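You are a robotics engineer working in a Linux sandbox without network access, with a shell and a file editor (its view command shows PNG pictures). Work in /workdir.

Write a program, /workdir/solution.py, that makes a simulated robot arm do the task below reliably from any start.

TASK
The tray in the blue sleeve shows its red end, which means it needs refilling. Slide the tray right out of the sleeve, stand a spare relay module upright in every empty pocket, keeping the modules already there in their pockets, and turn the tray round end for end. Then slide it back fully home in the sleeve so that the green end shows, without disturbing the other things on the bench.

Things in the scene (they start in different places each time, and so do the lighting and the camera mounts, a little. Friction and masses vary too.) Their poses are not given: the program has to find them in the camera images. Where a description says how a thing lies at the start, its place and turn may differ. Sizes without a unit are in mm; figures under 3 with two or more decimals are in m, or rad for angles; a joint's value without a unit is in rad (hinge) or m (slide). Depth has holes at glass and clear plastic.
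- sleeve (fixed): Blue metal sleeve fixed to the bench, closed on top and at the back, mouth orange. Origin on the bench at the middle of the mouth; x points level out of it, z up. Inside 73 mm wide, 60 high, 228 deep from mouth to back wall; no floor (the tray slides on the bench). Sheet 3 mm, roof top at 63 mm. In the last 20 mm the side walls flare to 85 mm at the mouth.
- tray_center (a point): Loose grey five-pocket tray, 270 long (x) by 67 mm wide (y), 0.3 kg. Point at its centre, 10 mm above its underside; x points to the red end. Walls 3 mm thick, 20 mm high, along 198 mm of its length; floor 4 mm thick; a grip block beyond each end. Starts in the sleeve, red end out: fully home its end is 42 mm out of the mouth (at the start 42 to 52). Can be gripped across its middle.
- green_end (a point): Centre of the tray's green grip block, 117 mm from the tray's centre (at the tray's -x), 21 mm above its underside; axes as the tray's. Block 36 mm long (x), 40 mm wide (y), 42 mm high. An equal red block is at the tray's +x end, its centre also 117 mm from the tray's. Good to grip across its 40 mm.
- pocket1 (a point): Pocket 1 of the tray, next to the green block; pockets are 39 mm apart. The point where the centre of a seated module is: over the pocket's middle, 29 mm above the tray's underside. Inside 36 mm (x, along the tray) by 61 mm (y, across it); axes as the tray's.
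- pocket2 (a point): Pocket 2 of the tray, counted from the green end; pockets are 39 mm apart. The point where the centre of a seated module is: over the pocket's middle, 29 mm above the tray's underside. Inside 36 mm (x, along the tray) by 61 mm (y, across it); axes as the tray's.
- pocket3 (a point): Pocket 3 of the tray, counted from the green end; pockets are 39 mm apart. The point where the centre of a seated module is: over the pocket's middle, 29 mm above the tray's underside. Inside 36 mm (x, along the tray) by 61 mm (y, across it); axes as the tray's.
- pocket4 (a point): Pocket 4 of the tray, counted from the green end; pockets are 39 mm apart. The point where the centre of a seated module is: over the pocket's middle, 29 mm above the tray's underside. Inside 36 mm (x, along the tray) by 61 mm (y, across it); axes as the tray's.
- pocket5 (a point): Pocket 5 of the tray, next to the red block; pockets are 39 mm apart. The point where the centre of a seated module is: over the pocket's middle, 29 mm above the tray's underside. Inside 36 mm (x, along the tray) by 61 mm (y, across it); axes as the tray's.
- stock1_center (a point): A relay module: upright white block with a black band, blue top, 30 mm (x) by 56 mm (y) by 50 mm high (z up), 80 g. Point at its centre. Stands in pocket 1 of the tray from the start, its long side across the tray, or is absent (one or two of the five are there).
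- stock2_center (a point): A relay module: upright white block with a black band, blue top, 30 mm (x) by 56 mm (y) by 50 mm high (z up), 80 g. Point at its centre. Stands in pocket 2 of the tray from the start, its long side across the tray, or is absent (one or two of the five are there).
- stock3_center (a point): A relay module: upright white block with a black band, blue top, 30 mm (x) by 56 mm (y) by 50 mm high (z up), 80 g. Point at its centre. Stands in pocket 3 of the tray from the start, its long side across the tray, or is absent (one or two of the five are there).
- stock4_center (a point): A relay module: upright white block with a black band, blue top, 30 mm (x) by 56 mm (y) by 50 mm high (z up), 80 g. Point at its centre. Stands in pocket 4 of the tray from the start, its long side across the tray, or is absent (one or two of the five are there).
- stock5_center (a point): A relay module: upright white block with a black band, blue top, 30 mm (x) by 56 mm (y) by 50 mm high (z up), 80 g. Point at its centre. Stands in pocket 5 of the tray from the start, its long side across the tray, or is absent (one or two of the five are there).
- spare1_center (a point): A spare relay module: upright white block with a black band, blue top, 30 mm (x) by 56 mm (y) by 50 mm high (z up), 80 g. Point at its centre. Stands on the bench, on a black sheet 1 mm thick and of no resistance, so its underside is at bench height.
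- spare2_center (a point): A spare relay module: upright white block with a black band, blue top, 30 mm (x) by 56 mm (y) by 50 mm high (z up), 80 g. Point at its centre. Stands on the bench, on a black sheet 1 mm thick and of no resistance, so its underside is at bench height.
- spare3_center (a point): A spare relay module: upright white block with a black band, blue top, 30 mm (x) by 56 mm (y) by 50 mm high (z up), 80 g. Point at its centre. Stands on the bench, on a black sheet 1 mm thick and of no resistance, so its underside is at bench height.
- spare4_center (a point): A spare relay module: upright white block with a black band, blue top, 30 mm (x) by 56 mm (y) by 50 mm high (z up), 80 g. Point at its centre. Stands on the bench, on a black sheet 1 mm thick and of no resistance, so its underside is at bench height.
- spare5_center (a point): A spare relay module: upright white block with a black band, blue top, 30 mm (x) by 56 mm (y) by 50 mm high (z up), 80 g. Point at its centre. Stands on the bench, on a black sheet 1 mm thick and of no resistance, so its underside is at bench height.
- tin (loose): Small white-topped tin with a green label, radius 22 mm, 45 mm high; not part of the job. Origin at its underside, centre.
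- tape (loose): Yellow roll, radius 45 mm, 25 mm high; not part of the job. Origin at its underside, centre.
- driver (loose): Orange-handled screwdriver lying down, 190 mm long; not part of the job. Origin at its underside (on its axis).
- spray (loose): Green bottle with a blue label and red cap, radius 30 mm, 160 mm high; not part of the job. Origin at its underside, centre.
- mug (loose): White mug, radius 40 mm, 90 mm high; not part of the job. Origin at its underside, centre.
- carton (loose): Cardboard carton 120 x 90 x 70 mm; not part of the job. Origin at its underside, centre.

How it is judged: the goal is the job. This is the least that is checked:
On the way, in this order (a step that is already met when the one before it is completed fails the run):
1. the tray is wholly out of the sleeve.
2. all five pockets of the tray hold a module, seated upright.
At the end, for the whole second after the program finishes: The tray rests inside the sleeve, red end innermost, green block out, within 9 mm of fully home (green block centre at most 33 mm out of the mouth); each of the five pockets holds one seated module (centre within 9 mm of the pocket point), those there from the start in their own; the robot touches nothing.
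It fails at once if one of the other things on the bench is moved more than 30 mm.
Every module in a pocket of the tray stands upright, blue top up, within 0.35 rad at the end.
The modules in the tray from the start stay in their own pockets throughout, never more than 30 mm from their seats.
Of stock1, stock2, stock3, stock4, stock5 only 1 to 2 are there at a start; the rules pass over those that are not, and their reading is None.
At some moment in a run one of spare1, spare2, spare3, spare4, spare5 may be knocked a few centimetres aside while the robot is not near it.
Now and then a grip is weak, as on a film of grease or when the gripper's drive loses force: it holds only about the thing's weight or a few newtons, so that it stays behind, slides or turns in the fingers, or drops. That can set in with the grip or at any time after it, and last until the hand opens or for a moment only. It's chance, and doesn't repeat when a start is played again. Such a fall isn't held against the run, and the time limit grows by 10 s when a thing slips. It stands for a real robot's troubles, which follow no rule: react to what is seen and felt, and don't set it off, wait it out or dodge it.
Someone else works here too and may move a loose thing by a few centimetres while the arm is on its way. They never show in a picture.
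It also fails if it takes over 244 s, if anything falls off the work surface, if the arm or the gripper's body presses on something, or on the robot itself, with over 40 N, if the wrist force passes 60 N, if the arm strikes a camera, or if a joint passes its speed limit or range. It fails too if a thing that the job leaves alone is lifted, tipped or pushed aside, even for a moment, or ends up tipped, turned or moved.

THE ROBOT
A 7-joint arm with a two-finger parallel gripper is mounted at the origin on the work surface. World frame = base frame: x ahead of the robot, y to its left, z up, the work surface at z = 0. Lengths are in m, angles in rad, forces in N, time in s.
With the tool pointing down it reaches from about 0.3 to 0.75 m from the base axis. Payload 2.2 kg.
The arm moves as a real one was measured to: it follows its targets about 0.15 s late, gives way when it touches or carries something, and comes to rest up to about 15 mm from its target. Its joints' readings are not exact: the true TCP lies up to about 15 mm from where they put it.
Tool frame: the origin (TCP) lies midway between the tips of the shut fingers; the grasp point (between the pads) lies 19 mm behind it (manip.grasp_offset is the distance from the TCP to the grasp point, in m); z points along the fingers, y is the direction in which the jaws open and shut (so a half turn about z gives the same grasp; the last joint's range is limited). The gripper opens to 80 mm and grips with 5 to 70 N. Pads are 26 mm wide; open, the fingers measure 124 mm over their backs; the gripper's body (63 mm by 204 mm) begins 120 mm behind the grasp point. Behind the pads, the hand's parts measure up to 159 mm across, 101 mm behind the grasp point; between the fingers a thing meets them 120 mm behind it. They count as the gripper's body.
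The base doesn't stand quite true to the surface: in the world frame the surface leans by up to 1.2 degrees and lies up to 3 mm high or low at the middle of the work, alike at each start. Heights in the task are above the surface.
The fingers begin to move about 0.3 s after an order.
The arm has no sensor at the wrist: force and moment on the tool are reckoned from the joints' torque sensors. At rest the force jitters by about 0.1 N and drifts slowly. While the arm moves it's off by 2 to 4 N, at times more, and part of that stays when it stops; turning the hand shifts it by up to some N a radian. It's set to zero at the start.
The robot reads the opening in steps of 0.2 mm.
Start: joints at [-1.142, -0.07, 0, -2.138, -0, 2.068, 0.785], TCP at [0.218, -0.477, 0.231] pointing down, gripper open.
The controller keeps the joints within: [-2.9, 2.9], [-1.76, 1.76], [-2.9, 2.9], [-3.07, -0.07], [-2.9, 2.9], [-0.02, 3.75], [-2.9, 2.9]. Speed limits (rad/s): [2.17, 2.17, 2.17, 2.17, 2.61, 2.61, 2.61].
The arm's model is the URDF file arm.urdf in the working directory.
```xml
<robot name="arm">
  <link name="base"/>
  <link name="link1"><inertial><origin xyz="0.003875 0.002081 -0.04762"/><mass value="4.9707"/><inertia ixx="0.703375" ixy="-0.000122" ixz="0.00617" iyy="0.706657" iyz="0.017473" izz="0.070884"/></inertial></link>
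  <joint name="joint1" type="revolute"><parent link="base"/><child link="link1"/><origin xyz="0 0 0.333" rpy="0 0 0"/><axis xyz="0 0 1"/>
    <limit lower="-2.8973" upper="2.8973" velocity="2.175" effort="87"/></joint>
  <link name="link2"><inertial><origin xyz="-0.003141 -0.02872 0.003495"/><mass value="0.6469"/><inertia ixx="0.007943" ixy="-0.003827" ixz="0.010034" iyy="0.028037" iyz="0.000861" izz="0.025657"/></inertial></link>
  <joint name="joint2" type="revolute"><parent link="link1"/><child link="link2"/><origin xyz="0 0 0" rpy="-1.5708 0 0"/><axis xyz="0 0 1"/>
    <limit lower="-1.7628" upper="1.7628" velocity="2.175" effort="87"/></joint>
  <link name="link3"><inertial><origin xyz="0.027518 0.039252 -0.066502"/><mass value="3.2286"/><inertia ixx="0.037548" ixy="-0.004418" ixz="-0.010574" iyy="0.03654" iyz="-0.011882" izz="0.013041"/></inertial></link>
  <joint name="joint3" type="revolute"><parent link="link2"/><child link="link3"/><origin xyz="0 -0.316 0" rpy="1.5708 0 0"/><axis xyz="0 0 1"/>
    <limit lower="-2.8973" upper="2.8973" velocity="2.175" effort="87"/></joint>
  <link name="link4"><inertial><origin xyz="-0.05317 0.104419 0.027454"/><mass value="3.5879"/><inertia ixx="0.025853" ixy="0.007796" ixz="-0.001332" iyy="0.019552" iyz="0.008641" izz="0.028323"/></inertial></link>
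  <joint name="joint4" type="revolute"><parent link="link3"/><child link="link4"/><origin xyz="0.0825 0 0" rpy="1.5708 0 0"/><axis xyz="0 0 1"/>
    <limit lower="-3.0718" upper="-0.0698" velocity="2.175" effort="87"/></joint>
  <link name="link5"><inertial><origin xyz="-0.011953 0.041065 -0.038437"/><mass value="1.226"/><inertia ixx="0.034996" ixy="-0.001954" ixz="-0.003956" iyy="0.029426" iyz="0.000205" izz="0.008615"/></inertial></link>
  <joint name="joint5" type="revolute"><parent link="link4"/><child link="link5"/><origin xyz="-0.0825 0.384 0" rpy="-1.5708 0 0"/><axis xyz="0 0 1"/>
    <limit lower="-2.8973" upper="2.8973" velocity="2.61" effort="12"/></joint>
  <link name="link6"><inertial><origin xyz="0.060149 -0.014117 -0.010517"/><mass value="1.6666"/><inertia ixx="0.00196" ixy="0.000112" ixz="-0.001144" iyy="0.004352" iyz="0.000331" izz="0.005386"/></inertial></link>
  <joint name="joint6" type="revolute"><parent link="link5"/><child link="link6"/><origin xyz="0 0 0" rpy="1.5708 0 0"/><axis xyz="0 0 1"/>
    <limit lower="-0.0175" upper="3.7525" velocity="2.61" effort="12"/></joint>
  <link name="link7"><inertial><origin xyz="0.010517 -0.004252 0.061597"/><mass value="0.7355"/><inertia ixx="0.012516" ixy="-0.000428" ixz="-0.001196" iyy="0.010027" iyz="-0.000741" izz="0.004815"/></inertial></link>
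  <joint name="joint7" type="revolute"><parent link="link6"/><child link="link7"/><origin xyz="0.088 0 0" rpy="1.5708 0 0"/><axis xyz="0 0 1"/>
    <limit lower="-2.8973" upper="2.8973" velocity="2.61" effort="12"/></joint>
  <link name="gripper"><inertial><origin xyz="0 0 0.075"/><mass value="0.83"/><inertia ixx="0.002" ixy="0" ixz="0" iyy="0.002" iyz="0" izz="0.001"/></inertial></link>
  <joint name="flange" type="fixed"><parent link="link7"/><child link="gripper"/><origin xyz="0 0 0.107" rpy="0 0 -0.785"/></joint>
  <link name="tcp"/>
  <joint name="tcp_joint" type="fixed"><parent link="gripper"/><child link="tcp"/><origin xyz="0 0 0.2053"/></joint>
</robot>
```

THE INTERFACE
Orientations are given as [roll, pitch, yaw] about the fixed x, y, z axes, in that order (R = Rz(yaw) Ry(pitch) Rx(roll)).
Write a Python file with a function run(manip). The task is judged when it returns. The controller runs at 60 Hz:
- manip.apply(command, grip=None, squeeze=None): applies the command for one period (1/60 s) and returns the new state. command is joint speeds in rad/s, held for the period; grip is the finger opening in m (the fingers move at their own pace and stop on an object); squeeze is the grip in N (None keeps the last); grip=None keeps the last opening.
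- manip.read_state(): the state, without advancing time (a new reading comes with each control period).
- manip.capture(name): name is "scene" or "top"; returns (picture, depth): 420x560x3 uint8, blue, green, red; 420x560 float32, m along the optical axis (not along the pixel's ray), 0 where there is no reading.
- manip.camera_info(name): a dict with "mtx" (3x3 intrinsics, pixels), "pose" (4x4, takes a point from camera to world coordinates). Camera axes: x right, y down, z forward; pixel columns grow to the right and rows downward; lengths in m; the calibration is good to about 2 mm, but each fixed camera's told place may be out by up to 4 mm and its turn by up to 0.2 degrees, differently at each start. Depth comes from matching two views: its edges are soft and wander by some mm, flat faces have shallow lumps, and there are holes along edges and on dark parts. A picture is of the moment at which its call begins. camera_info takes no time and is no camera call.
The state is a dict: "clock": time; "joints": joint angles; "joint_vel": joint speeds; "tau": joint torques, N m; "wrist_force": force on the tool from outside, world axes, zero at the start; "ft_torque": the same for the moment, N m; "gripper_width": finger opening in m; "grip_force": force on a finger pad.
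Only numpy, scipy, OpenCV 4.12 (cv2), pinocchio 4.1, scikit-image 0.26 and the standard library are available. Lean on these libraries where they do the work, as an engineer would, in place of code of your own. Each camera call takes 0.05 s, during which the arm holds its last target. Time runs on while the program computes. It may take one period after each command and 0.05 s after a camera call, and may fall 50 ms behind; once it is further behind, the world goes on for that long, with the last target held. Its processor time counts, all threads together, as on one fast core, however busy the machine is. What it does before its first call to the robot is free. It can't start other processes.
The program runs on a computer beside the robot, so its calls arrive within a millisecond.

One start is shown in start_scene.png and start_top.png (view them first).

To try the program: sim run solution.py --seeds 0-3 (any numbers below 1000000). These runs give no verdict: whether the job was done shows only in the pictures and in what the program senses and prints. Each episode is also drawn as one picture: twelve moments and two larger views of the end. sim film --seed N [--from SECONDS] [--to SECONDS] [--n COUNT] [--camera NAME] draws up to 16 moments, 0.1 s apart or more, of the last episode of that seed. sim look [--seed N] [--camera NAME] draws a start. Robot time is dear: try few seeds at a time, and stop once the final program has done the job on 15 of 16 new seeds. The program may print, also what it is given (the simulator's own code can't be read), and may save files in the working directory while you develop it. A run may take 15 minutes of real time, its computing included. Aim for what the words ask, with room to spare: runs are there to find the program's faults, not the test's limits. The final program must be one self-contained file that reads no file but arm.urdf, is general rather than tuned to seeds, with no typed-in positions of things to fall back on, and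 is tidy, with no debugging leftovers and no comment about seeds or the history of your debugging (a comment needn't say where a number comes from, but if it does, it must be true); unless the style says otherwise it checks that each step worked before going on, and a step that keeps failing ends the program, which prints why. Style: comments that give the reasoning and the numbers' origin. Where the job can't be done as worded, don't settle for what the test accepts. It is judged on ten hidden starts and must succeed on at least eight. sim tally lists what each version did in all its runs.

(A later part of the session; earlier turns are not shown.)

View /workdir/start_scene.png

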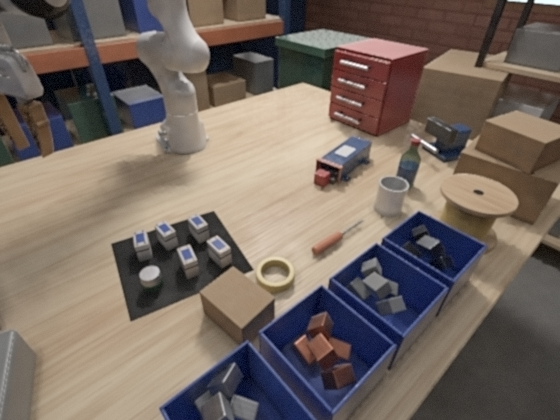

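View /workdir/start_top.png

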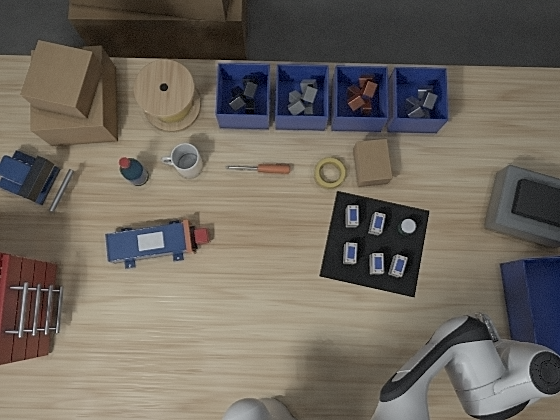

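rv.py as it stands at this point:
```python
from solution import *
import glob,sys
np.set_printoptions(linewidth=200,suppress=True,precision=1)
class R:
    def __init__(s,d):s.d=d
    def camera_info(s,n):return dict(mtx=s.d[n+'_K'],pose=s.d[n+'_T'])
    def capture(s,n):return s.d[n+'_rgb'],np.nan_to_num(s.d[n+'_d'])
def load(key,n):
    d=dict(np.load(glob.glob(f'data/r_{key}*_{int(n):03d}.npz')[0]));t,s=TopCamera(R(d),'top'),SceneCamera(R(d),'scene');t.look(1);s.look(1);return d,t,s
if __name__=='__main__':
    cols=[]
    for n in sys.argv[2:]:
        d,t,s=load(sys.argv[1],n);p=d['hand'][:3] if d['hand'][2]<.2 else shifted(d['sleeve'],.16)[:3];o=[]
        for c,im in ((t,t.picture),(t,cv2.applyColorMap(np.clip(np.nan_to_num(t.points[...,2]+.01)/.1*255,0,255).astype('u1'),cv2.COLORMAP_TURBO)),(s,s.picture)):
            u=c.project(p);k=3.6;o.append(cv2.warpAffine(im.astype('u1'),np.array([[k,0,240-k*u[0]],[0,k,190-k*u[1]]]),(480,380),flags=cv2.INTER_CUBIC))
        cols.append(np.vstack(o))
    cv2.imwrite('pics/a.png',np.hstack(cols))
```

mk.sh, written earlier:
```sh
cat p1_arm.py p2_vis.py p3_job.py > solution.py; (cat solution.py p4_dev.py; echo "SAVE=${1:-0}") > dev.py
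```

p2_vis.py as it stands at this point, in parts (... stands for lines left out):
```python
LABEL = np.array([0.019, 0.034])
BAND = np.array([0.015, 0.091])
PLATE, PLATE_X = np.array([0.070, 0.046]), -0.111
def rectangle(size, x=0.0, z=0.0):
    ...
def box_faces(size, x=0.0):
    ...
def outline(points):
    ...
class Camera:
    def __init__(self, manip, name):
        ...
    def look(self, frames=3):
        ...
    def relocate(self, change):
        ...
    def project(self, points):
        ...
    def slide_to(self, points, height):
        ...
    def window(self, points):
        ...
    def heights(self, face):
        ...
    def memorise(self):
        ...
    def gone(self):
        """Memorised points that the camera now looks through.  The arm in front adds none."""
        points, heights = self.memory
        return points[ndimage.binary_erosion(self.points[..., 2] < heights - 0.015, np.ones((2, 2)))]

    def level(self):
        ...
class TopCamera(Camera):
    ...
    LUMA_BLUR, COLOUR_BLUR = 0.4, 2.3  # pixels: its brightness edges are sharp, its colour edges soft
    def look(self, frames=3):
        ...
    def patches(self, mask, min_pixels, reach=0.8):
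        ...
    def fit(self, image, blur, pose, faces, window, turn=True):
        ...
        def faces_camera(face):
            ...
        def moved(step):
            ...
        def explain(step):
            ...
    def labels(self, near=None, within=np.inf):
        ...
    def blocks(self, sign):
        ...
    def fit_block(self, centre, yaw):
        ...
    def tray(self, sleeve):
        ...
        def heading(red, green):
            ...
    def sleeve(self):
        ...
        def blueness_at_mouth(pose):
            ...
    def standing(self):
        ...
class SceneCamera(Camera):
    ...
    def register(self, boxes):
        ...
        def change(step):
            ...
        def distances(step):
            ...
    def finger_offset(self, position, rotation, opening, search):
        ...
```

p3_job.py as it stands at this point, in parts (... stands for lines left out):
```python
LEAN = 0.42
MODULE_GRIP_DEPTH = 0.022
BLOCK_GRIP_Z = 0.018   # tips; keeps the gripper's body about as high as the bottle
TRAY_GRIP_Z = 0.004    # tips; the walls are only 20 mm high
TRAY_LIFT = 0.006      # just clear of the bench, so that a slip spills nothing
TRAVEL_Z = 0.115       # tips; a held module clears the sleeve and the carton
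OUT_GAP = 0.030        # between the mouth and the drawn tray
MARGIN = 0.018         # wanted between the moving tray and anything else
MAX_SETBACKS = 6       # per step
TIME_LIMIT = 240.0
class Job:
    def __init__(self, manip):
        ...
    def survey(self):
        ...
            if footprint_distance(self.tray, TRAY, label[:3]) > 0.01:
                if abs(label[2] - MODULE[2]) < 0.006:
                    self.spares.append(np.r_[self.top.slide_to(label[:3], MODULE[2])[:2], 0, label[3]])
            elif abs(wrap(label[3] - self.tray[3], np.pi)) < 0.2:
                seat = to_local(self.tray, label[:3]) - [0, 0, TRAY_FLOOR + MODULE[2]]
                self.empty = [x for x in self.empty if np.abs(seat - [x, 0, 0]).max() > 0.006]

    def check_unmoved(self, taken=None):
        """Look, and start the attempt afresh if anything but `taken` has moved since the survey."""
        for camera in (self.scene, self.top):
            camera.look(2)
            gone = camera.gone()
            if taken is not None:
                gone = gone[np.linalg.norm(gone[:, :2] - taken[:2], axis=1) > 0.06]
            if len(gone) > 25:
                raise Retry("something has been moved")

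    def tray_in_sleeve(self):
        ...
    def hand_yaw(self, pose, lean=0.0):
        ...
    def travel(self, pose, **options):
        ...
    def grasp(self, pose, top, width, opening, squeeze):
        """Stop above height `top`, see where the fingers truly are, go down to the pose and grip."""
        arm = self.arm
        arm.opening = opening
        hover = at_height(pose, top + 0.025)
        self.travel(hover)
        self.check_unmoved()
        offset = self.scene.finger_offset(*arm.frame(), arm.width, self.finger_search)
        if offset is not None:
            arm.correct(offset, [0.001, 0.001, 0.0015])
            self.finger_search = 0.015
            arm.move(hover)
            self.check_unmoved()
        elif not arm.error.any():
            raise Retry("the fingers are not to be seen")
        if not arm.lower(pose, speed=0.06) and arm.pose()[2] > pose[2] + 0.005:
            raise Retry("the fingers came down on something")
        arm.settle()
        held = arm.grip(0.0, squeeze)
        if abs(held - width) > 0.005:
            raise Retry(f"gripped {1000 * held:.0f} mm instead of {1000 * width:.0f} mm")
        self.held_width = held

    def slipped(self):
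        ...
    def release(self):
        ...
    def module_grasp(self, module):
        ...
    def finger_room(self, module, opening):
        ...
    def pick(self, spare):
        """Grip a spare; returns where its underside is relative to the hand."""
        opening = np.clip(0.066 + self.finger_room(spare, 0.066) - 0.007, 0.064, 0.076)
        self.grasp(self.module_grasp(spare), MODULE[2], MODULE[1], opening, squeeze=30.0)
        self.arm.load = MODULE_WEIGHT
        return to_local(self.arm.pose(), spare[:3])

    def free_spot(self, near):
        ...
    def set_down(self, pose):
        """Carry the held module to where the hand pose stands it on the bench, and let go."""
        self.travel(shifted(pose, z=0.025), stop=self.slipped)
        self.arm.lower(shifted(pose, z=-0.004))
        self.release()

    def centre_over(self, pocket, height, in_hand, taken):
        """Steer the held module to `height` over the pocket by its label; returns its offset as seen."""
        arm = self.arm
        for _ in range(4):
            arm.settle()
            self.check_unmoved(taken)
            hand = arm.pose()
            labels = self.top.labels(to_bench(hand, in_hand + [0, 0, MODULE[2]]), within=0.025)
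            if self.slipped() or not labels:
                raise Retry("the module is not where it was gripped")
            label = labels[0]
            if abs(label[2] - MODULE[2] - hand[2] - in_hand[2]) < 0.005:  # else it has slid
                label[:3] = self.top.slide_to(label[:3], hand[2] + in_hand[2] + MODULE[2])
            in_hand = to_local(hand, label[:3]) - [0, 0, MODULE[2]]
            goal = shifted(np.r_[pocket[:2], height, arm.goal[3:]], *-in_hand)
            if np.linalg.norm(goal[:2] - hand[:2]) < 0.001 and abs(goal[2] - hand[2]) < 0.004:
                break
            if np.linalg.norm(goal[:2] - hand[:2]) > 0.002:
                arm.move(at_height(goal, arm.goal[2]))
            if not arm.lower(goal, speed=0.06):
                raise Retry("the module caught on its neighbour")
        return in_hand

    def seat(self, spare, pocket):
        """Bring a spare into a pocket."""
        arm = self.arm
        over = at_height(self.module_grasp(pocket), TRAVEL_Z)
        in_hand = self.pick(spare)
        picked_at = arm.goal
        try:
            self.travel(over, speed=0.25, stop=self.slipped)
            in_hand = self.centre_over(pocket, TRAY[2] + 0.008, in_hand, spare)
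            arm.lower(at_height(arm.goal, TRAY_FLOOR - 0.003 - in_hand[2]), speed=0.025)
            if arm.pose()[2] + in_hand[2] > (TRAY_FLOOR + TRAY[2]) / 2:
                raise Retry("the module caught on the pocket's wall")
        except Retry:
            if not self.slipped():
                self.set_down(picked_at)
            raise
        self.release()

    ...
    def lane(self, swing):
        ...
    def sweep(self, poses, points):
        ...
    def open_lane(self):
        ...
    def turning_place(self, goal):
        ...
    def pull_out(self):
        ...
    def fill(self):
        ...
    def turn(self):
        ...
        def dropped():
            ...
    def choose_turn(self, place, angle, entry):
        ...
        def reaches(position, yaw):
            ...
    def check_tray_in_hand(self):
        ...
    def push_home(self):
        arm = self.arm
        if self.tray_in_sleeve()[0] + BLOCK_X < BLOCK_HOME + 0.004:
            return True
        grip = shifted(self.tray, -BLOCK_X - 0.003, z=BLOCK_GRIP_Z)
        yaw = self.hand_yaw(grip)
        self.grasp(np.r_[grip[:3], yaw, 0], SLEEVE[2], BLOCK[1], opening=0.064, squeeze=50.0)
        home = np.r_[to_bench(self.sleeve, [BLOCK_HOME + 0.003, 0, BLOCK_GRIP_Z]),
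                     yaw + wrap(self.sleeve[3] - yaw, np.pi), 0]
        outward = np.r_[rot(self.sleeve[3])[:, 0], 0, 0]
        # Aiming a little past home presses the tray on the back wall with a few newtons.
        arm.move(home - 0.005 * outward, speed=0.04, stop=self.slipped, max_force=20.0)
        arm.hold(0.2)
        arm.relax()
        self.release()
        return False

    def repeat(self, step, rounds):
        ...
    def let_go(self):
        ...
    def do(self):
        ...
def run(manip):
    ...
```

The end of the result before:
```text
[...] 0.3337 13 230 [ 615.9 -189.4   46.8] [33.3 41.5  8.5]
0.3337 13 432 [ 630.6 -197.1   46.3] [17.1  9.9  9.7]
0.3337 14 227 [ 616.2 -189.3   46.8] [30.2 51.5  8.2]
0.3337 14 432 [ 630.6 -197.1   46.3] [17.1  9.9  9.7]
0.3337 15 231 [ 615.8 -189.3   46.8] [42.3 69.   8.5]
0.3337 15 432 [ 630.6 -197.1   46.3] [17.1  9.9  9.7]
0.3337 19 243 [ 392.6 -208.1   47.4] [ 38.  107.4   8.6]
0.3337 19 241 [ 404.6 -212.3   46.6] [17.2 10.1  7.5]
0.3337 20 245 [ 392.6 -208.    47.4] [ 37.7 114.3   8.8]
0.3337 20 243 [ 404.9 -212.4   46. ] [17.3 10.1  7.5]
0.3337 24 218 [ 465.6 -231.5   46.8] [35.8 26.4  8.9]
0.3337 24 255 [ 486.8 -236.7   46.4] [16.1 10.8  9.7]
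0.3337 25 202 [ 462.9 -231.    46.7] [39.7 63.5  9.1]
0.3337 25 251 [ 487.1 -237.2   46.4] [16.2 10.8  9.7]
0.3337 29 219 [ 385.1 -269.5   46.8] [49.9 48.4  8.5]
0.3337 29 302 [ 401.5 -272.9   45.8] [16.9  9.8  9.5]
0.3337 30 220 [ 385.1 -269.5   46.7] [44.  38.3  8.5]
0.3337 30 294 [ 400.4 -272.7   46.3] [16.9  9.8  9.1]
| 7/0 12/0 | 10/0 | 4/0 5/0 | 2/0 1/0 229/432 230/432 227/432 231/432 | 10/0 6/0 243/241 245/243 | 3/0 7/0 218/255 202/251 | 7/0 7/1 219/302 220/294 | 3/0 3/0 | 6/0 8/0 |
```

```bash
cd /workdir; python3 - <<'E'
def sub(f,*prs):
    s=open(f).read()
    for a,b in prs:
        assert a in s,a
        s=s.replace(a,b)
    open(f,'w').write(s)
sub('p2_vis.py',('''        return points[ndimage.binary_erosion(self.points[..., 2] < heights - 0.015, np.ones((2, 2)))]
''','''        # Flickering edges give thin specks, a moved thing a solid patch.
        parts, _ = ndimage.label(ndimage.binary_erosion(self.points[..., 2] < heights - 0.015, np.ones((2, 2))))
        return points[(parts > 0) & (np.bincount(parts.ravel()) >= 12)[parts]]
'''))
sub('p3_job.py',('''    def check_unmoved(self, taken=None):
        """Look, and start the attempt afresh if anything but `taken` has moved since the survey."""
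''','''    def check_unmoved(self, radius, taken=None):
        """Look, and start afresh if anything near the hand, but `taken`, has moved since the survey."""
'''),('''            if taken is not None:
''','''            gone = gone[np.linalg.norm(gone[:, :2] - self.arm.goal[:2], axis=1) < radius]
            if taken is not None:
'''),("len(gone) > 25","len(gone) > 15"),
("self.check_unmoved()","self.check_unmoved(watch)"),("self.check_unmoved(taken)","self.check_unmoved(TRAY[0] * 0.8, taken)"),
('''squeeze):
        """Stop above height `top`, see where the fingers truly are, go down to the pose and grip."""''','''squeeze, watch=0.35):
        """Stop above height `top`, see where the fingers truly are, go down to the pose and grip.

        Things within `watch` matter to the move; the default covers all that the tray can sweep.
        """'''),
("opening, squeeze=30.0)","opening, squeeze=30.0, watch=0.13)"),
('''            label = labels[0]
            if abs(label[2] - MODULE[2] - hand[2] - in_hand[2]) < 0.005:  # else it has slid
                label[:3] = self.top.slide_to(label[:3], hand[2] + in_hand[2] + MODULE[2])
            in_hand = to_local(hand, label[:3])''','''            in_hand = to_local(hand, labels[0][:3])'''),
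("TRAY_FLOOR - 0.003 - in_hand","TRAY_FLOOR - 0.008 - in_hand"),("shifted(pose, z=-0.004)","shifted(pose, z=-0.008)"),
("< BLOCK_HOME + 0.004:","< BLOCK_HOME + 0.006:"))
E
cat >> p4_dev.py <<'E'
_ot2=Arm.tick
def _tk2(s,*a):
    _ot2(s,*a);_J.setdefault('h',[]).append(np.r_[s.state['clock']*10,s.state['wrist_force'],(s.pose()-s.pose(s.wanted))*1e3])
_om2=Arm.move
def _mv2(s,*a,**k):
    r=_om2(s,*a,**k)
    if not r and s.squeeze>55:print(k,np.array(_J['h'][-70::2]))
    return r
Arm.tick=_tk2;Arm.move=_mv2
E
cat > p5_inj.py <<'E'
# ---- dev fault injection: the fingers let go for a moment, some time after the n-th module grip
_run=run
class _M:
    def __init__(s,m):
        s.m=m;s.n=0;s.g=1;s.t=0;s.t0=1e9
        s.rng=np.random.default_rng(int(m.camera_info('top')['pose'][0][3]*1e7)+SALT)
    def __getattr__(s,a):return getattr(s.m,a)
    def apply(s,c,grip,squeeze):
        if grip==0 and s.g>0:
            s.n+=1;s.t0=1e9
            if INJ.get(squeeze):
                d=INJ[squeeze].pop(0)
                if d:s.t0=s.t+s.rng.uniform(*d);print('   INJECT at %.1f'%s.t0)
        s.g=grip
        if grip==0 and s.t0<s.t<s.t0+{30:.55,50:1.5,60:2}[squeeze]:grip={30:.060,50:.042,60:.069}[squeeze]
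        st=s.m.apply(c,grip=grip,squeeze=squeeze);s.t=st['clock'];return st
def run(m):_run(_M(m))
E
python3 - <<'E'
from rv import *
d,t,s=load('0.3068',1);lum=s.picture.mean(2)
for p in t.labels():
    p=np.r_[p[:2],0,np.pi/2+wrap(p[3]-np.pi/2,np.pi)];z=np.arange(0,52,2)/1e3;uv=s.project(to_bench(p,np.c_[z*0,z*0-.028,z]))
    print(ndimage.map_coordinates(lum,uv.T[::-1],order=1).astype(int))
E
rm data/r_*; sh mk.sh 1; (cat dev.py p5_inj.py; echo "SALT=0;INJ={30:[None,None,(2.4,4.2)]}") > inj.py; sim run inj.py --seeds 4-7 | grep -v "finger_off\|release\|pick "
```

```text
[ 75  79  84  85  86  89  92  94  97 100 101 102 100  91  80  77  86 100 106 109 112 124 142 165 181 192]
[ 68  72  75  76  77  79  83  86  90  92  94  96  94  83  74  70  85  98 105 108 111 120 139 164 179 188]
[ 82  88  95  98 101 102 104 105 106 106 108 108 105  96  84  82  87  96 102 106 107 116 138 161 181 188]
[135 118 109 103 104 105 106 107 108 109 110 112 109 103  92  83  94 104 112 114 116 122 140 166 181 189]
[ 75  78  82  85  87  89  92  95  98 101 102 102  99  89  80  75  88  99 105 106 107 117 137 164 179 186]
seed 4: ran (197.91 s, 0.62 s of it while the program computed)
  peaks (forces smoothed over 0.04 s; joint_speed as a share of its limit): {'wrist_N': 18.34, 'joint_speed': 0.67}
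  printed:
    0.0 survey () -> None #1 tray [-87.8  -1.1   0.    0. ] empty 5 spares 5 seats ()
    14.7 survey () -> None #4 tray [164.5  -0.7   0.  -15.2] empty 3 spares 5 seats ([ 1.2  1.8 -0.8] [-0.5  0.9  0. ])
    25.1 centre_over  -> [  4.5   2.3 -24.7] 
    26.4   move stopped, short by [ 1.4 -0.4 10.2 -0.1  1.9] [ 6.6  3.8 -2.5] 54.1 29.991065058857203
    30.2 survey () -> None #9 tray [164.5  -0.6   0.  -15.1] empty 2 spares 4 seats ([0.5 0.5 1.3] [ 1.2  1.7 -0.5] [-0.5  0.9  0.3])
    41.2 centre_over  -> [  5.    1.5 -26.1] 
    42.5   move stopped, short by [ 1.9 -0.6  8.5  0.1  2.2] [ 7.7  2.5 -0.5] 54.2 29.943531677126884
    46.1 survey () -> None #14 tray [164.5  -0.6   0.  -15. ] empty 1 spares 3 seats ([ 0.4  0.6 -0.1] [ 0.4  1.3 -0. ] [ 1.2  1.7 -0.3] [-0.4  0.9 -0.1])
       INJECT at 54.6
    55.1   grip force fell 0.0 59.3
    56.5   move stopped, short by [ 4.  -1.3  9.7  3.3  4.2] [ 8.2  2.9 -1.4] 0.5 0.1322230430378113
    56 s, fill: the module caught on its neighbour; looking again
    60.5 survey () -> None #18 tray [164.5  -0.6   0.  -15.1] empty 1 spares 2 seats ([0.4 0.5 0.5] [ 0.4  1.3 -1. ] [1.2 1.7 0. ] [-0.6  1.   0.1])
    70.4   move stopped, short by [ 3.1 -1.  46.1  0.4  8. ] [ 8.2  3.6 -0.3] 54.2 29.969229474663734
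    74.7   move stopped, short by [ 0.4 -1.   8.   0.4  5.5] [ 8.4  5.1 -0.6] 54.2 29.970569238066673
    75 s, fill: the module caught on its neighbour; looking again
    77.8 survey () -> None #22 tray [164.6  -0.6   0.  -14.8] empty 1 spares 2 seats ([0.4 0.5 1.4] [ 0.4  1.3 -0.9] [1.2 1.7 0.4] [-0.6  0.9  0.9])
    87.8   move stopped, short by [ 3.1 -1.  47.1  0.3  8.1] [ 8.9  4.  -0.1] 54.1 29.981642961502075
    92.1   move stopped, short by [ 0.5 -0.8  8.   0.5  5.7] [ 8.1  5.1 -0.1] 54.1 29.982615374028683
    93 s, fill: the module caught on its neighbour; looking again
    95.2 survey () -> None #26 tray [164.5  -0.6   0.  -14.6] empty 1 spares 2 seats ([0.4 0.6 0. ] [ 0.4  1.3 -1.2] [ 1.3  1.7 -0.3] [-0.6  0.9  1.1])
    105.1   move stopped, short by [ 3.1 -1.  47.2  0.3  8. ] [ 6.4  4.6 -0.8] 54.2 29.960575997829437
    109.5   move stopped, short by [ 0.5 -0.8  8.   0.5  5.4] [ 6.4  5.  -2.2] 54.2 29.962081722915173
    110 s, fill: the module caught on its neighbour; looking again
    112.6 survey () -> None #30 tray [164.6  -0.6   0.  -15. ] empty 1 spares 2 seats ([ 0.3  0.6 -0.2] [ 0.4  1.3 -1. ] [1.2 1.6 0.8] [-0.6  0.9  0.3])
    122.4   move stopped, short by [ 3.  -1.  46.5  0.1  7.9] [ 6.8  2.9 -1.2] 54.2 29.967468939721584
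    126.8   move stopped, short by [ 0.6 -0.8  8.   0.6  5.5] [ 8.1  3.3 -1.7] 54.2 29.969102069735527
    127 s, fill: the module caught on its neighbour; looking again
    129.9 survey () -> None #34 tray [164.5  -0.6   0.  -14.7] empty 1 spares 2 seats ([0.4 0.5 0.8] [ 0.4  1.3 -0.7] [ 1.2  1.7 -0.7] [-0.6  0.9 -0.1])
    139.8   move stopped, short by [ 3.  -0.9 47.6  0.3  7.4] [ 6.3  5.1 -1.1] 54.4 29.89929936826229
    144.2   move stopped, short by [ 0.6 -0.8  8.1  0.4  5.1] [ 6.7  4.4 -0.1] 54.4 29.89812344312668
    145 s, fill: the module caught on its neighbour; looking again
    147.3 survey () -> None #38 tray [164.5  -0.6   0.  -14.6] empty 1 spares 2 seats ([0.4 0.5 1.3] [ 0.4  1.3 -0. ] [1.2 1.7 0.6] [-0.6  0.9  0.4])
    157.1   move stopped, short by [ 2.9 -0.7 47.9  0.4  7.5] [ 6.   4.3 -1.4] 54.4 29.88841474056244
    161.5   move stopped, short by [ 0.5 -0.9  8.   0.3  5. ] [7.4 4.6 0.9] 54.4 29.8867055028677
    162 s, fill: the module caught on its neighbour; looking again
    164.6 survey () -> None #42 tray [164.6  -0.6   0.  -15. ] empty 1 spares 2 seats ([0.4 0.5 0.6] [0.4 1.2 0.1] [1.2 1.6 0.2] [-0.6  0.9  0.2])
    174.3   move stopped, short by [ 3.2 -0.7 46.9  1.   8.3] [ 6.6  4.9 -1.7] 54.4 29.884880483150482
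    178.6   move stopped, short by [ 0.5 -0.9  8.   0.3  5.1] [ 9.   5.3 -1.6] 54.4 29.882632791996002
    179 s, fill: the module caught on its neighbour; looking again
    181.7 survey () -> None #46 tray [164.6  -0.6   0.  -15.1] empty 1 spares 2 seats ([0.4 0.5 0.6] [ 0.4  1.2 -0.2] [ 1.2  1.6 -0.2] [-0.6  0.9  0.1])
    191.6   move stopped, short by [ 3.3 -0.8 45.8  1.   8.5] [ 7.4  3.3 -0.5] 54.4 29.898351430892944
    196.0   move stopped, short by [ 0.6 -0.8  8.   0.4  5.1] [ 7.2  3.7 -0.9] 54.4 29.897444620728493
    197 s, fill: the module caught on its neighbour; looking again
    Stopped: fill keeps failing: the module caught on its neighbour
seed 5: ran (180.92 s, 0.73 s of it while the program computed)
  peaks (forces smoothed over 0.04 s; joint_speed as a share of its limit): {'wrist_N': 14.52, 'joint_speed': 0.66}; upsets: ['spare5 knocked at 53.8 s']
  printed:
    0.0 survey () -> None #1 tray [-91.8  -1.8   0.    0. ] empty 5 spares 5 seats ()
    14.9 survey () -> None #4 tray [164.2   0.9   0.  -15.5] empty 3 spares 5 seats ([-1.6  1.4 -0.8] [-0.4  1.6  0.6])
    28.4   move stopped, short by [ 0.8 -1.   8.   0.6  3.9] [ 1.7 -2.7  0.6] 54.1 29.998275255784392
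    29 s, fill: the module is not where it was gripped; looking again
    31.4 survey () -> None #8 tray [164.2   0.9   0.  -16. ] empty 3 spares 5 seats ([-1.6  1.3 -0.6] [-0.4  1.6  0.3])
    44.0   move stopped, short by [ 0.9 -1.   7.9  0.7  3.9] [ 0.5 -3.5  1.3] 54.1 29.995293896645308
    45 s, fill: the module is not where it was gripped; looking again
    47.0 survey () -> None #12 tray [164.2   0.9   0.  -15.6] empty 3 spares 5 seats ([-1.5  1.3 -0.1] [-0.3  1.5  1.4])
       INJECT at 56.3
    54.2   grip force fell 16.596195101737976 54.8
    56.6   grip force fell 10.082021355628967 55.3
    57 s, fill: the module is not where it was gripped; looking again
    62.1 survey () -> None #17 tray [164.3   0.8   0.  -16. ] empty 3 spares 4 seats ([-1.6  1.4 -0.4] [-0.6  1.5  0.8] [-6.8  2.4 -8.9])
    74.9   move stopped, short by [ 1.2 -0.9  7.8  0.6  2.1] [ 1.3 -2.7  1.8] 54.2 29.99107933603227
    76 s, fill: the module is not where it was gripped; looking again
    78.0 survey () -> None #21 tray [164.3   0.8   0.  -15.9] empty 3 spares 4 seats ([-1.6  1.4 -0.8] [-0.7  1.5  0.3] [-6.8  2.5 -8.8])
    90.7   move stopped, short by [ 1.2 -1.   7.9  0.7  2.3] [ 0.3 -3.1  0.9] 54.1 30.00066787004471
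    91 s, fill: the module is not where it was gripped; looking again
    93.8 survey () -> None #25 tray [164.3   0.8   0.  -15.8] empty 3 spares 4 seats ([-1.5  1.4 -0. ] [-0.7  1.6 -0.1] [-7.   2.6 -9.9])
    106.5   move stopped, short by [ 1.2 -0.9  8.   0.6  2. ] [ 1.4 -2.   2.1] 54.1 30.00082165002823
    107 s, fill: the module is not where it was gripped; looking again
    109.6 survey () -> None #29 tray [164.3   0.8   0.  -15.8] empty 3 spares 4 seats ([-1.5  1.4 -0.1] [-0.7  1.5  0.4] [-6.9  2.5 -8.9])
    122.2   move stopped, short by [ 1.2 -1.   7.9  0.7  2.1] [ 0.5 -2.8  0.5] 54.1 30.000781416893005
    123 s, fill: the module is not where it was gripped; looking again
    125.3 survey () -> None #33 tray [164.3   0.8   0.  -15.9] empty 3 spares 4 seats ([-1.5  1.4 -0. ] [-0.8  1.6 -0.7] [-7.   2.6 -9.9])
    137.9   move stopped, short by [ 1.2 -1.   7.9  0.7  2. ] [ 2.  -2.6  0.7] 54.1 30.0007501244545
    139 s, fill: the module is not where it was gripped; looking again
    141.0 survey () -> None #37 tray [164.3   0.8   0.  -16. ] empty 3 spares 4 seats ([-1.7  1.5 -1. ] [-0.7  1.6 -0.2] [-6.9  2.7 -9.9])
    153.6   move stopped, short by [ 1.3 -0.6  7.9  1.   1.8] [ 1.7 -2.3  1.2] 54.1 30.000538229942322
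    154 s, fill: the module is not where it was gripped; looking again
    156.7 survey () -> None #41 tray [164.3   0.8   0.  -15.9] empty 3 spares 4 seats ([-1.6  1.4 -0.5] [-0.6  1.5  0.8] [-6.9  2.6 -9.4])
    168.7   move stopped, short by [ 1.3 -0.6  7.8  1.   1.7] [-0.1 -4.   1.7] 54.1 30.000483691692352
    169 s, fill: the module is not where it was gripped; looking again
    171.8 survey () -> None #44 tray [164.3   0.8   0.  -15.9] empty 3 spares 4 seats ([-1.5  1.4  0.2] [-0.7  1.6  0.3] [ -7.    2.8 -11. ])
    177.3   grip force fell 16.596782505512238 54.8
    178.2   move stopped, short by [  33.4 -354.7  -38.  -568.8    1.3] [ 1.2 -4.6  1.2] 10.6 0.0
    178 s, fill: the hand met something or lost its load on the way; looking again
    Stopped: fill keeps failing: the hand met something or lost its load on the way
seed 6: ran (98.73 s, 0.33 s of it while the program computed)
  peaks (forces smoothed over 0.04 s; joint_speed as a share of its limit): {'wrist_N': 14.94, 'joint_speed': 0.67}; upsets: ['spare1 knocked at 29.5 s']
  printed:
    0.0 survey () -> None #1 tray [-83.6  -0.9   0.    0. ] empty 5 spares 5 seats ()
    14.7 survey () -> None #4 tray [164.4   0.8   0.  -13.4] empty 3 spares 5 seats ([0.2 0.2 1.4] [-2.  -0.   0.2])
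    25.9 centre_over  -> [  4.    2.8 -29. ] 
    27.2   move stopped, short by [ 1.1 -0.1  8.4 -0.3  1.4] [-5.9 -7.3  1.9] 54.2 29.968137927353382
    31.3 survey () -> None #9 tray [164.2   0.9   0.  -13.3] empty 2 spares 4 seats ([0.2 0.3 1. ] [-1.4  1.5 -0.7] [-2.  -0.1  0.6])
    41.9 centre_over  -> [  6.3   3.6 -26.8] 
    43.2   move stopped, short by [1.3 0.  8.5 0.9 1.8] [-4.7 -6.7  1.9] 54.2 29.982640631496906
    47.0 survey () -> None #14 tray [164.1   0.9   0.  -12.9] empty 1 spares 3 seats ([0.3 0.3 0.9] [-1.3  1.4 -0.3] [-2.  -0.1  0.4] [0.6 0.6 0.3])
       INJECT at 56.1
    56.5   grip force fell 8.623564392328262 55.4
    57.0   move stopped, short by [ 5.2  1.6  6.4  3.5 -2.8] [-4.6 -6.5  2. ] 59.9 0.21717265845836664
    57 s, fill: the module caught on its neighbour; looking again
    61.1 survey () -> None #18 tray [162.8  11.8   0.   82.7] empty 0 spares 2 seats ([0.3 0.1 0.2] [-1.7  2.1 -1. ] [-2.3  0.5 -0.1] [0.5 1.2 0.7] [-0.4  3.2 -0.2])
    61.1 choose_turn  -> (-1542.1 3058.9) 
    76.0   move stopped, short by [-3.7 -0.6 -0.1 -0.3  0.4] [-5.7 -6.2 -2.2] 63.3 59.921155826150425
    {} [[746.3  -5.8  -4.8  -7.5   0.1   0.2   0.2   2.3  -0.3]
     [746.7  -5.5  -5.4  -7.4   0.1   0.2   0.2   1.8  -0.3]
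     [747.   -5.2  -5.9  -7.3   0.1   0.2   0.2   1.4  -0.3]
     [747.3  -5.3  -6.   -7.3   0.1   0.2   0.2   1.1  -0.3]
     [747.7  -5.2  -6.1  -7.4   0.1   0.2   0.2   1.   -0.3]
     [749.   -5.2  -6.2  -7.6   0.1   0.2   0.1   1.   -0.3]
     [749.3  -5.2  -6.2  -7.8   0.1   0.2   0.1   1.   -0.3]
     [749.7  -5.1  -6.1  -7.7   0.1   0.2   0.1   1.   -0.3]
     [750.   -4.6  -6.5  -7.8   0.    0.2   0.1   1.   -0.3]
     [750.3  -4.7  -6.8  -8.2  -0.1   0.1   0.1   1.   -0.2]
     [750.7  -4.8  -6.4  -7.3  -0.3   0.1   0.1   1.   -0.1]
     [751.   -4.5  -6.5  -6.6  -0.3   0.2   0.    1.   -0.1]
     [751.3  -4.7  -6.   -7.7  -0.2   0.2  -0.    1.   -0.2]
     [751.7  -4.3  -6.7  -7.4  -0.1   0.2  -0.1   1.   -0.3]
     [752.   -4.8  -6.2  -8.   -0.    0.1  -0.2   0.8  -0.4]
     [752.3  -5.   -6.5  -7.1   0.    0.   -0.3   0.4  -0.4]
     [752.7  -5.5  -6.   -7.5   0.   -0.2  -0.4  -0.   -0.4]
     [753.   -6.2  -7.2  -7.9  -0.   -0.4  -0.5  -0.5  -0.4]
     [753.3  -4.7  -6.3  -7.2  -0.1  -0.6  -0.5  -0.8  -0.3]
     [753.7  -6.1  -5.   -7.5  -0.3  -0.7  -0.5  -1.1  -0.3]
     [754.   -5.6  -4.7  -7.4  -0.4  -0.8  -0.4  -1.3  -0.3]
     [755.3  -5.9  -5.   -7.3  -0.2  -0.6   0.2  -1.   -0.5]
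     [755.7  -6.   -4.5  -6.7  -0.2  -0.6   0.3  -0.9  -0.6]
     [756.   -5.4  -4.1  -6.2  -0.3  -0.5   0.3  -0.8  -0.6]
     [756.3  -4.4  -4.9  -6.2  -0.9  -0.5  -0.1  -0.7  -0.5]
     [756.7  -6.4  -5.7  -5.7  -2.   -0.6  -0.8  -0.6  -0.2]
     [757.   -6.8  -5.4  -6.3  -3.2  -0.7  -1.8  -0.5   0.3]
     [757.3  -6.   -5.6  -7.3  -4.2  -0.8  -2.9  -0.5   0.6]
     [757.7  -4.7  -6.3  -6.5  -4.7  -0.8  -3.9  -0.4   0.8]
     [758.  -12.8  -7.9   8.    0.1   0.    0.1   0.1   0. ]
     [758.3  -5.   -6.6  -3.9   0.7   0.1   0.3   0.1  -0.2]
     [758.7  -5.9  -6.3  -1.4   1.    0.1   0.3   0.1  -0.3]
     [759.   -5.8  -6.1  -2.    0.9   0.1   0.3   0.1  -0.3]
     [759.3  -5.7  -6.3  -2.1   0.9   0.1   0.3   0.1  -0.3]
     [759.7  -5.8  -6.3  -2.2   0.9   0.1   0.3   0.1  -0.3]]
    82.4 survey () -> None #21 tray [  55.7   -0.9    0.  3137.6] empty 1 spares 2 seats ([ 1.2 -2.1 -0.1] [-0.4 -0.9  1.3] [-0.9 -2.  -0.3] [ 2.  -1.2 -0.2])
    97.1 survey () -> None #24 tray [  -92.7    -0.7     0.  -3141.6] empty 5 spares 2 seats ()
    Done: the tray is full and home, green end out.
seed 7: ran (165.97 s, 0.29 s of it while the program computed)
  peaks (forces smoothed over 0.04 s; joint_speed as a share of its limit): {'wrist_N': 16.89, 'joint_speed': 0.66}; upsets: ['spare3 knocked at 27.1 s']
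  printed:
    0.1 survey () -> None #1 tray [-92.4  -0.4   0.    0. ] empty 5 spares 5 seats ()
    14.9 survey () -> None #4 tray [166.3   0.5   0.   -7.9] empty 4 spares 5 seats ([-2.2  0.2 -1. ])
    26.0 centre_over  -> [  5.4   2.9 -30.6] 
    27.3   move stopped, short by [ 0.9  0.2  7.  -0.7  0.5] [-4.2 -1.6  0.1] 54.2 29.91347149014473
    31.5 survey () -> None #9 tray [166.3   0.9   0.  -10.6] empty 3 spares 4 seats ([ 1.3 -1.  -0.6] [-2.1 -0.   0.1])
    42.0 centre_over  -> [  5.4   2.  -29.2] 
    43.3   move stopped, short by [ 0.9  0.4  6.8 -0.   0.8] [-5.7  0.1 -0.6] 54.2 29.959828108549118
    47.3 survey () -> None #14 tray [166.3   0.9   0.  -10.5] empty 2 spares 3 seats ([ 1.3 -0.9 -0.9] [ 1.1 -0.4 -0.2] [-2.1  0.1 -0.8])
       INJECT at 55.1
    55.4   grip force fell 15.911276960978284 54.8
    55.6   move stopped, short by [ 0.5 -3.9  0.6 -3.4  0.9] [-3.9  0.2  0.5] 59.9 0.0
    56 s, fill: the hand met something or lost its load on the way; looking again
    59.6 survey () -> None #17 tray [166.3   0.8   0.  -10.3] empty 1 spares 2 seats ([ 1.3 -0.9 -1.1] [ 1.1 -0.4 -1.3] [2.4 4.1 5.6] [-2.1 -0.1 -0.3])
    65.7   grip force fell 17.248005867004395 54.8
    70.9 centre_over  -> [  5.7   2.2 -26.2] 
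    72.2   move stopped, short by [ 1.3 -0.3  7.4  0.8  2.4] [-4.9 -1.9 -0.3] 54.1 29.99804287450388
    76.0 survey () -> None #22 tray [166.3   0.9   0.  -10.3] empty 1 spares 1 seats ([ 1.2 -0.9 -1.9] [ 1.  -0.4 -2.2] [2.5 3.9 7.5] [ 0.7  0.2 -0.4] [-2.1 -0.  -0.9])
    85.8   move stopped, short by [ 2.7 -0.3 40.5  3.8  5. ] [-4.5 -0.1 -2.7] 53.9 29.982668291777372
    90.7   move stopped, short by [ 0.1 -1.   7.7  0.2  5.9] [-5.6 -0.   0.9] 53.9 29.98687209561467
    91 s, fill: the module caught on its neighbour; looking again
    93.4 survey () -> None #26 tray [166.3   0.8   0.  -10.6] empty 1 spares 1 seats ([ 1.2 -0.9 -1.4] [ 0.9 -0.3 -2.8] [2.4 7.4 5.6] [ 0.7  0.2 -0.5] [-2.1 -0.  -0.6])
    103.1   move stopped, short by [ 2.8 -0.7 40.1  2.7  4.3] [-6.1 -0.2 -2.2] 53.9 29.98316003009677
    108.0   move stopped, short by [ 0.1 -1.1  7.7  0.2  6. ] [-5.7  0.4 -1.3] 53.9 29.987335111945868
    109 s, fill: the module caught on its neighbour; looking again
    110.7 survey () -> None #30 tray [166.3   0.8   0.  -10.4] empty 1 spares 1 seats ([ 1.3 -1.  -0.6] [ 1.  -0.4 -1. ] [ 2.5 10.5  5.2] [ 0.7  0.3 -0.7] [-2.1  0.1 -2. ])
    120.5   move stopped, short by [ 1.6  0.4 31.4  1.  -0.2] [-6.9 -0.2 -2.1] 53.9 29.98619617894292
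    125.3   move stopped, short by [ 0.2 -1.   7.7  0.4  5.9] [-5.4 -0.1 -0.6] 53.9 29.989139512181282
    126 s, fill: the module caught on its neighbour; looking again
    128.0 survey () -> None #34 tray [166.3   0.8   0.  -10.4] empty 0 spares 1 seats ([ 1.3 -1.  -0.9] [ 1.1 -0.5 -0.2] [ 1.9 -0.4  0.6] [ 0.8  0.3 -0.4] [-2.1  0.  -0.9])
    128.0 choose_turn  -> (1437.2 -3131.2) 
    141.0   move stopped, short by [-4.7 -0.2  0.1  0.3 -2.4] [-1.4 -2.   1.5] 63.1 61.58715594559908
    {} [[1396.8    1.6   -1.2   -7.    -0.4    0.1   -0.1   -4.    -0.1]
     [1397.1    1.6   -0.8   -6.7   -0.4    0.1   -0.1   -3.4   -0.1]
     [1397.4    1.7   -1.1   -6.9   -0.4    0.1   -0.1   -2.9   -0.1]
     [1397.8    1.9   -1.2   -7.1   -0.4    0.1   -0.1   -2.3   -0.1]
     [1398.1    1.6   -1.4   -7.1   -0.4    0.1   -0.1   -1.9   -0.1]
     [1398.4    1.5   -1.4   -7.3   -0.4    0.1   -0.1   -1.5   -0.1]
     [1398.8    1.6   -1.5   -7.3   -0.4    0.1   -0.1   -1.1   -0.1]
     [1399.1    1.5   -1.5   -7.3   -0.4    0.1   -0.1   -1.1   -0.1]
     [1400.4    1.5   -1.5   -7.1   -0.4    0.1   -0.1   -1.1   -0.1]
     [1400.8    1.6   -1.6   -7.1   -0.4    0.1   -0.1   -1.1   -0.1]
     [1401.1    1.5   -1.6   -7.1   -0.4    0.1   -0.1   -1.1   -0.1]
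     [1401.4    1.7   -1.6   -7.1   -0.4    0.1   -0.1   -1.    -0.1]
     [1401.8    1.7   -1.5   -7.1   -0.4    0.1   -0.1   -0.9   -0.1]
     [1402.1    1.9   -1.3   -6.5   -0.3    0.1   -0.1   -0.7   -0.1]
     [1402.4    2.    -1.5   -6.9   -0.3    0.1   -0.1   -0.4   -0.1]
     [1402.8    2.6   -1.5   -7.1   -0.2    0.    -0.1   -0.2   -0.1]
     [1403.1    2.2   -2.4   -6.4   -0.1    0.    -0.1   -0.1   -0.1]
     [1403.4    2.1   -1.9   -6.1   -0.    -0.    -0.1    0.    -0.1]
     [1403.8    1.9   -2.3   -5.8    0.    -0.    -0.1    0.1   -0.2]
     [1404.1    1.8   -2.3   -5.7    0.    -0.    -0.1    0.1   -0.2]
     [1404.4    2.    -2.1   -5.9    0.     0.    -0.1    0.2   -0.2]
     [1405.8    2.1   -2.4   -6.4    0.     0.1   -0.2    0.4   -0.2]
     [1406.1    2.    -2.4   -6.3   -0.     0.1   -0.2    0.3   -0.2]
     [1406.4    3.1   -2.1   -5.9   -0.1    0.1   -0.2    0.3   -0.2]
     [1406.8    2.7   -1.6   -6.5   -0.8    0.    -0.5    0.3   -0.4]
     [1407.1    0.1   -2.2   -5.8   -2.    -0.1   -1.2    0.3   -0.9]
     [1407.4   -1.3   -1.9   -5.9   -3.5   -0.2   -2.     0.3   -1.5]
     [1407.8   -1.    -0.3   -6.4   -4.7   -0.3   -3.     0.3   -2.2]
     [1408.1    0.4   -2.1   -4.7   -5.4   -0.3   -3.8    0.3   -2.6]
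     [1408.4   -9.    -2.4   12.4    0.2    0.     0.1    0.     0. ]
     [1408.8   -3.6   -1.6    3.     0.6    0.     0.3   -0.     0.2]
     [1409.1   -1.9   -1.9    1.2    0.7    0.1    0.3   -0.     0.2]
     [1409.4   -1.5   -2.     1.4    0.7    0.1    0.3   -0.     0.2]
     [1409.8   -1.4   -2.     1.5    0.7    0.1    0.3   -0.     0.2]
     [1410.1   -1.4   -2.     1.5    0.7    0.1    0.3   -0.     0.2]]
    147.5 survey () -> None #37 tray [  50.6   -0.1    0.  3121.8] empty 1 spares 1 seats ([ 1.8 -1.1 -0.8] [ 1.6  0.3 -1.2] [ 2.4  1.1 -1.3] [2.1 2.7 0.5])
    164.4 survey () -> None #40 tray [  -94.1    -1.6     0.  -3141.6] empty 5 spares 1 seats ()
    Done: the tray is full and home, green end out.
seed 4 drawn, picture: /workdir/pics/film_22_4.png
seed 5 drawn, picture: /workdir/pics/film_22_5.png
seed 6 drawn, picture: /workdir/pics/film_22_6.png
seed 7 drawn, picture: /workdir/pics/film_22_7.png
4 run
```

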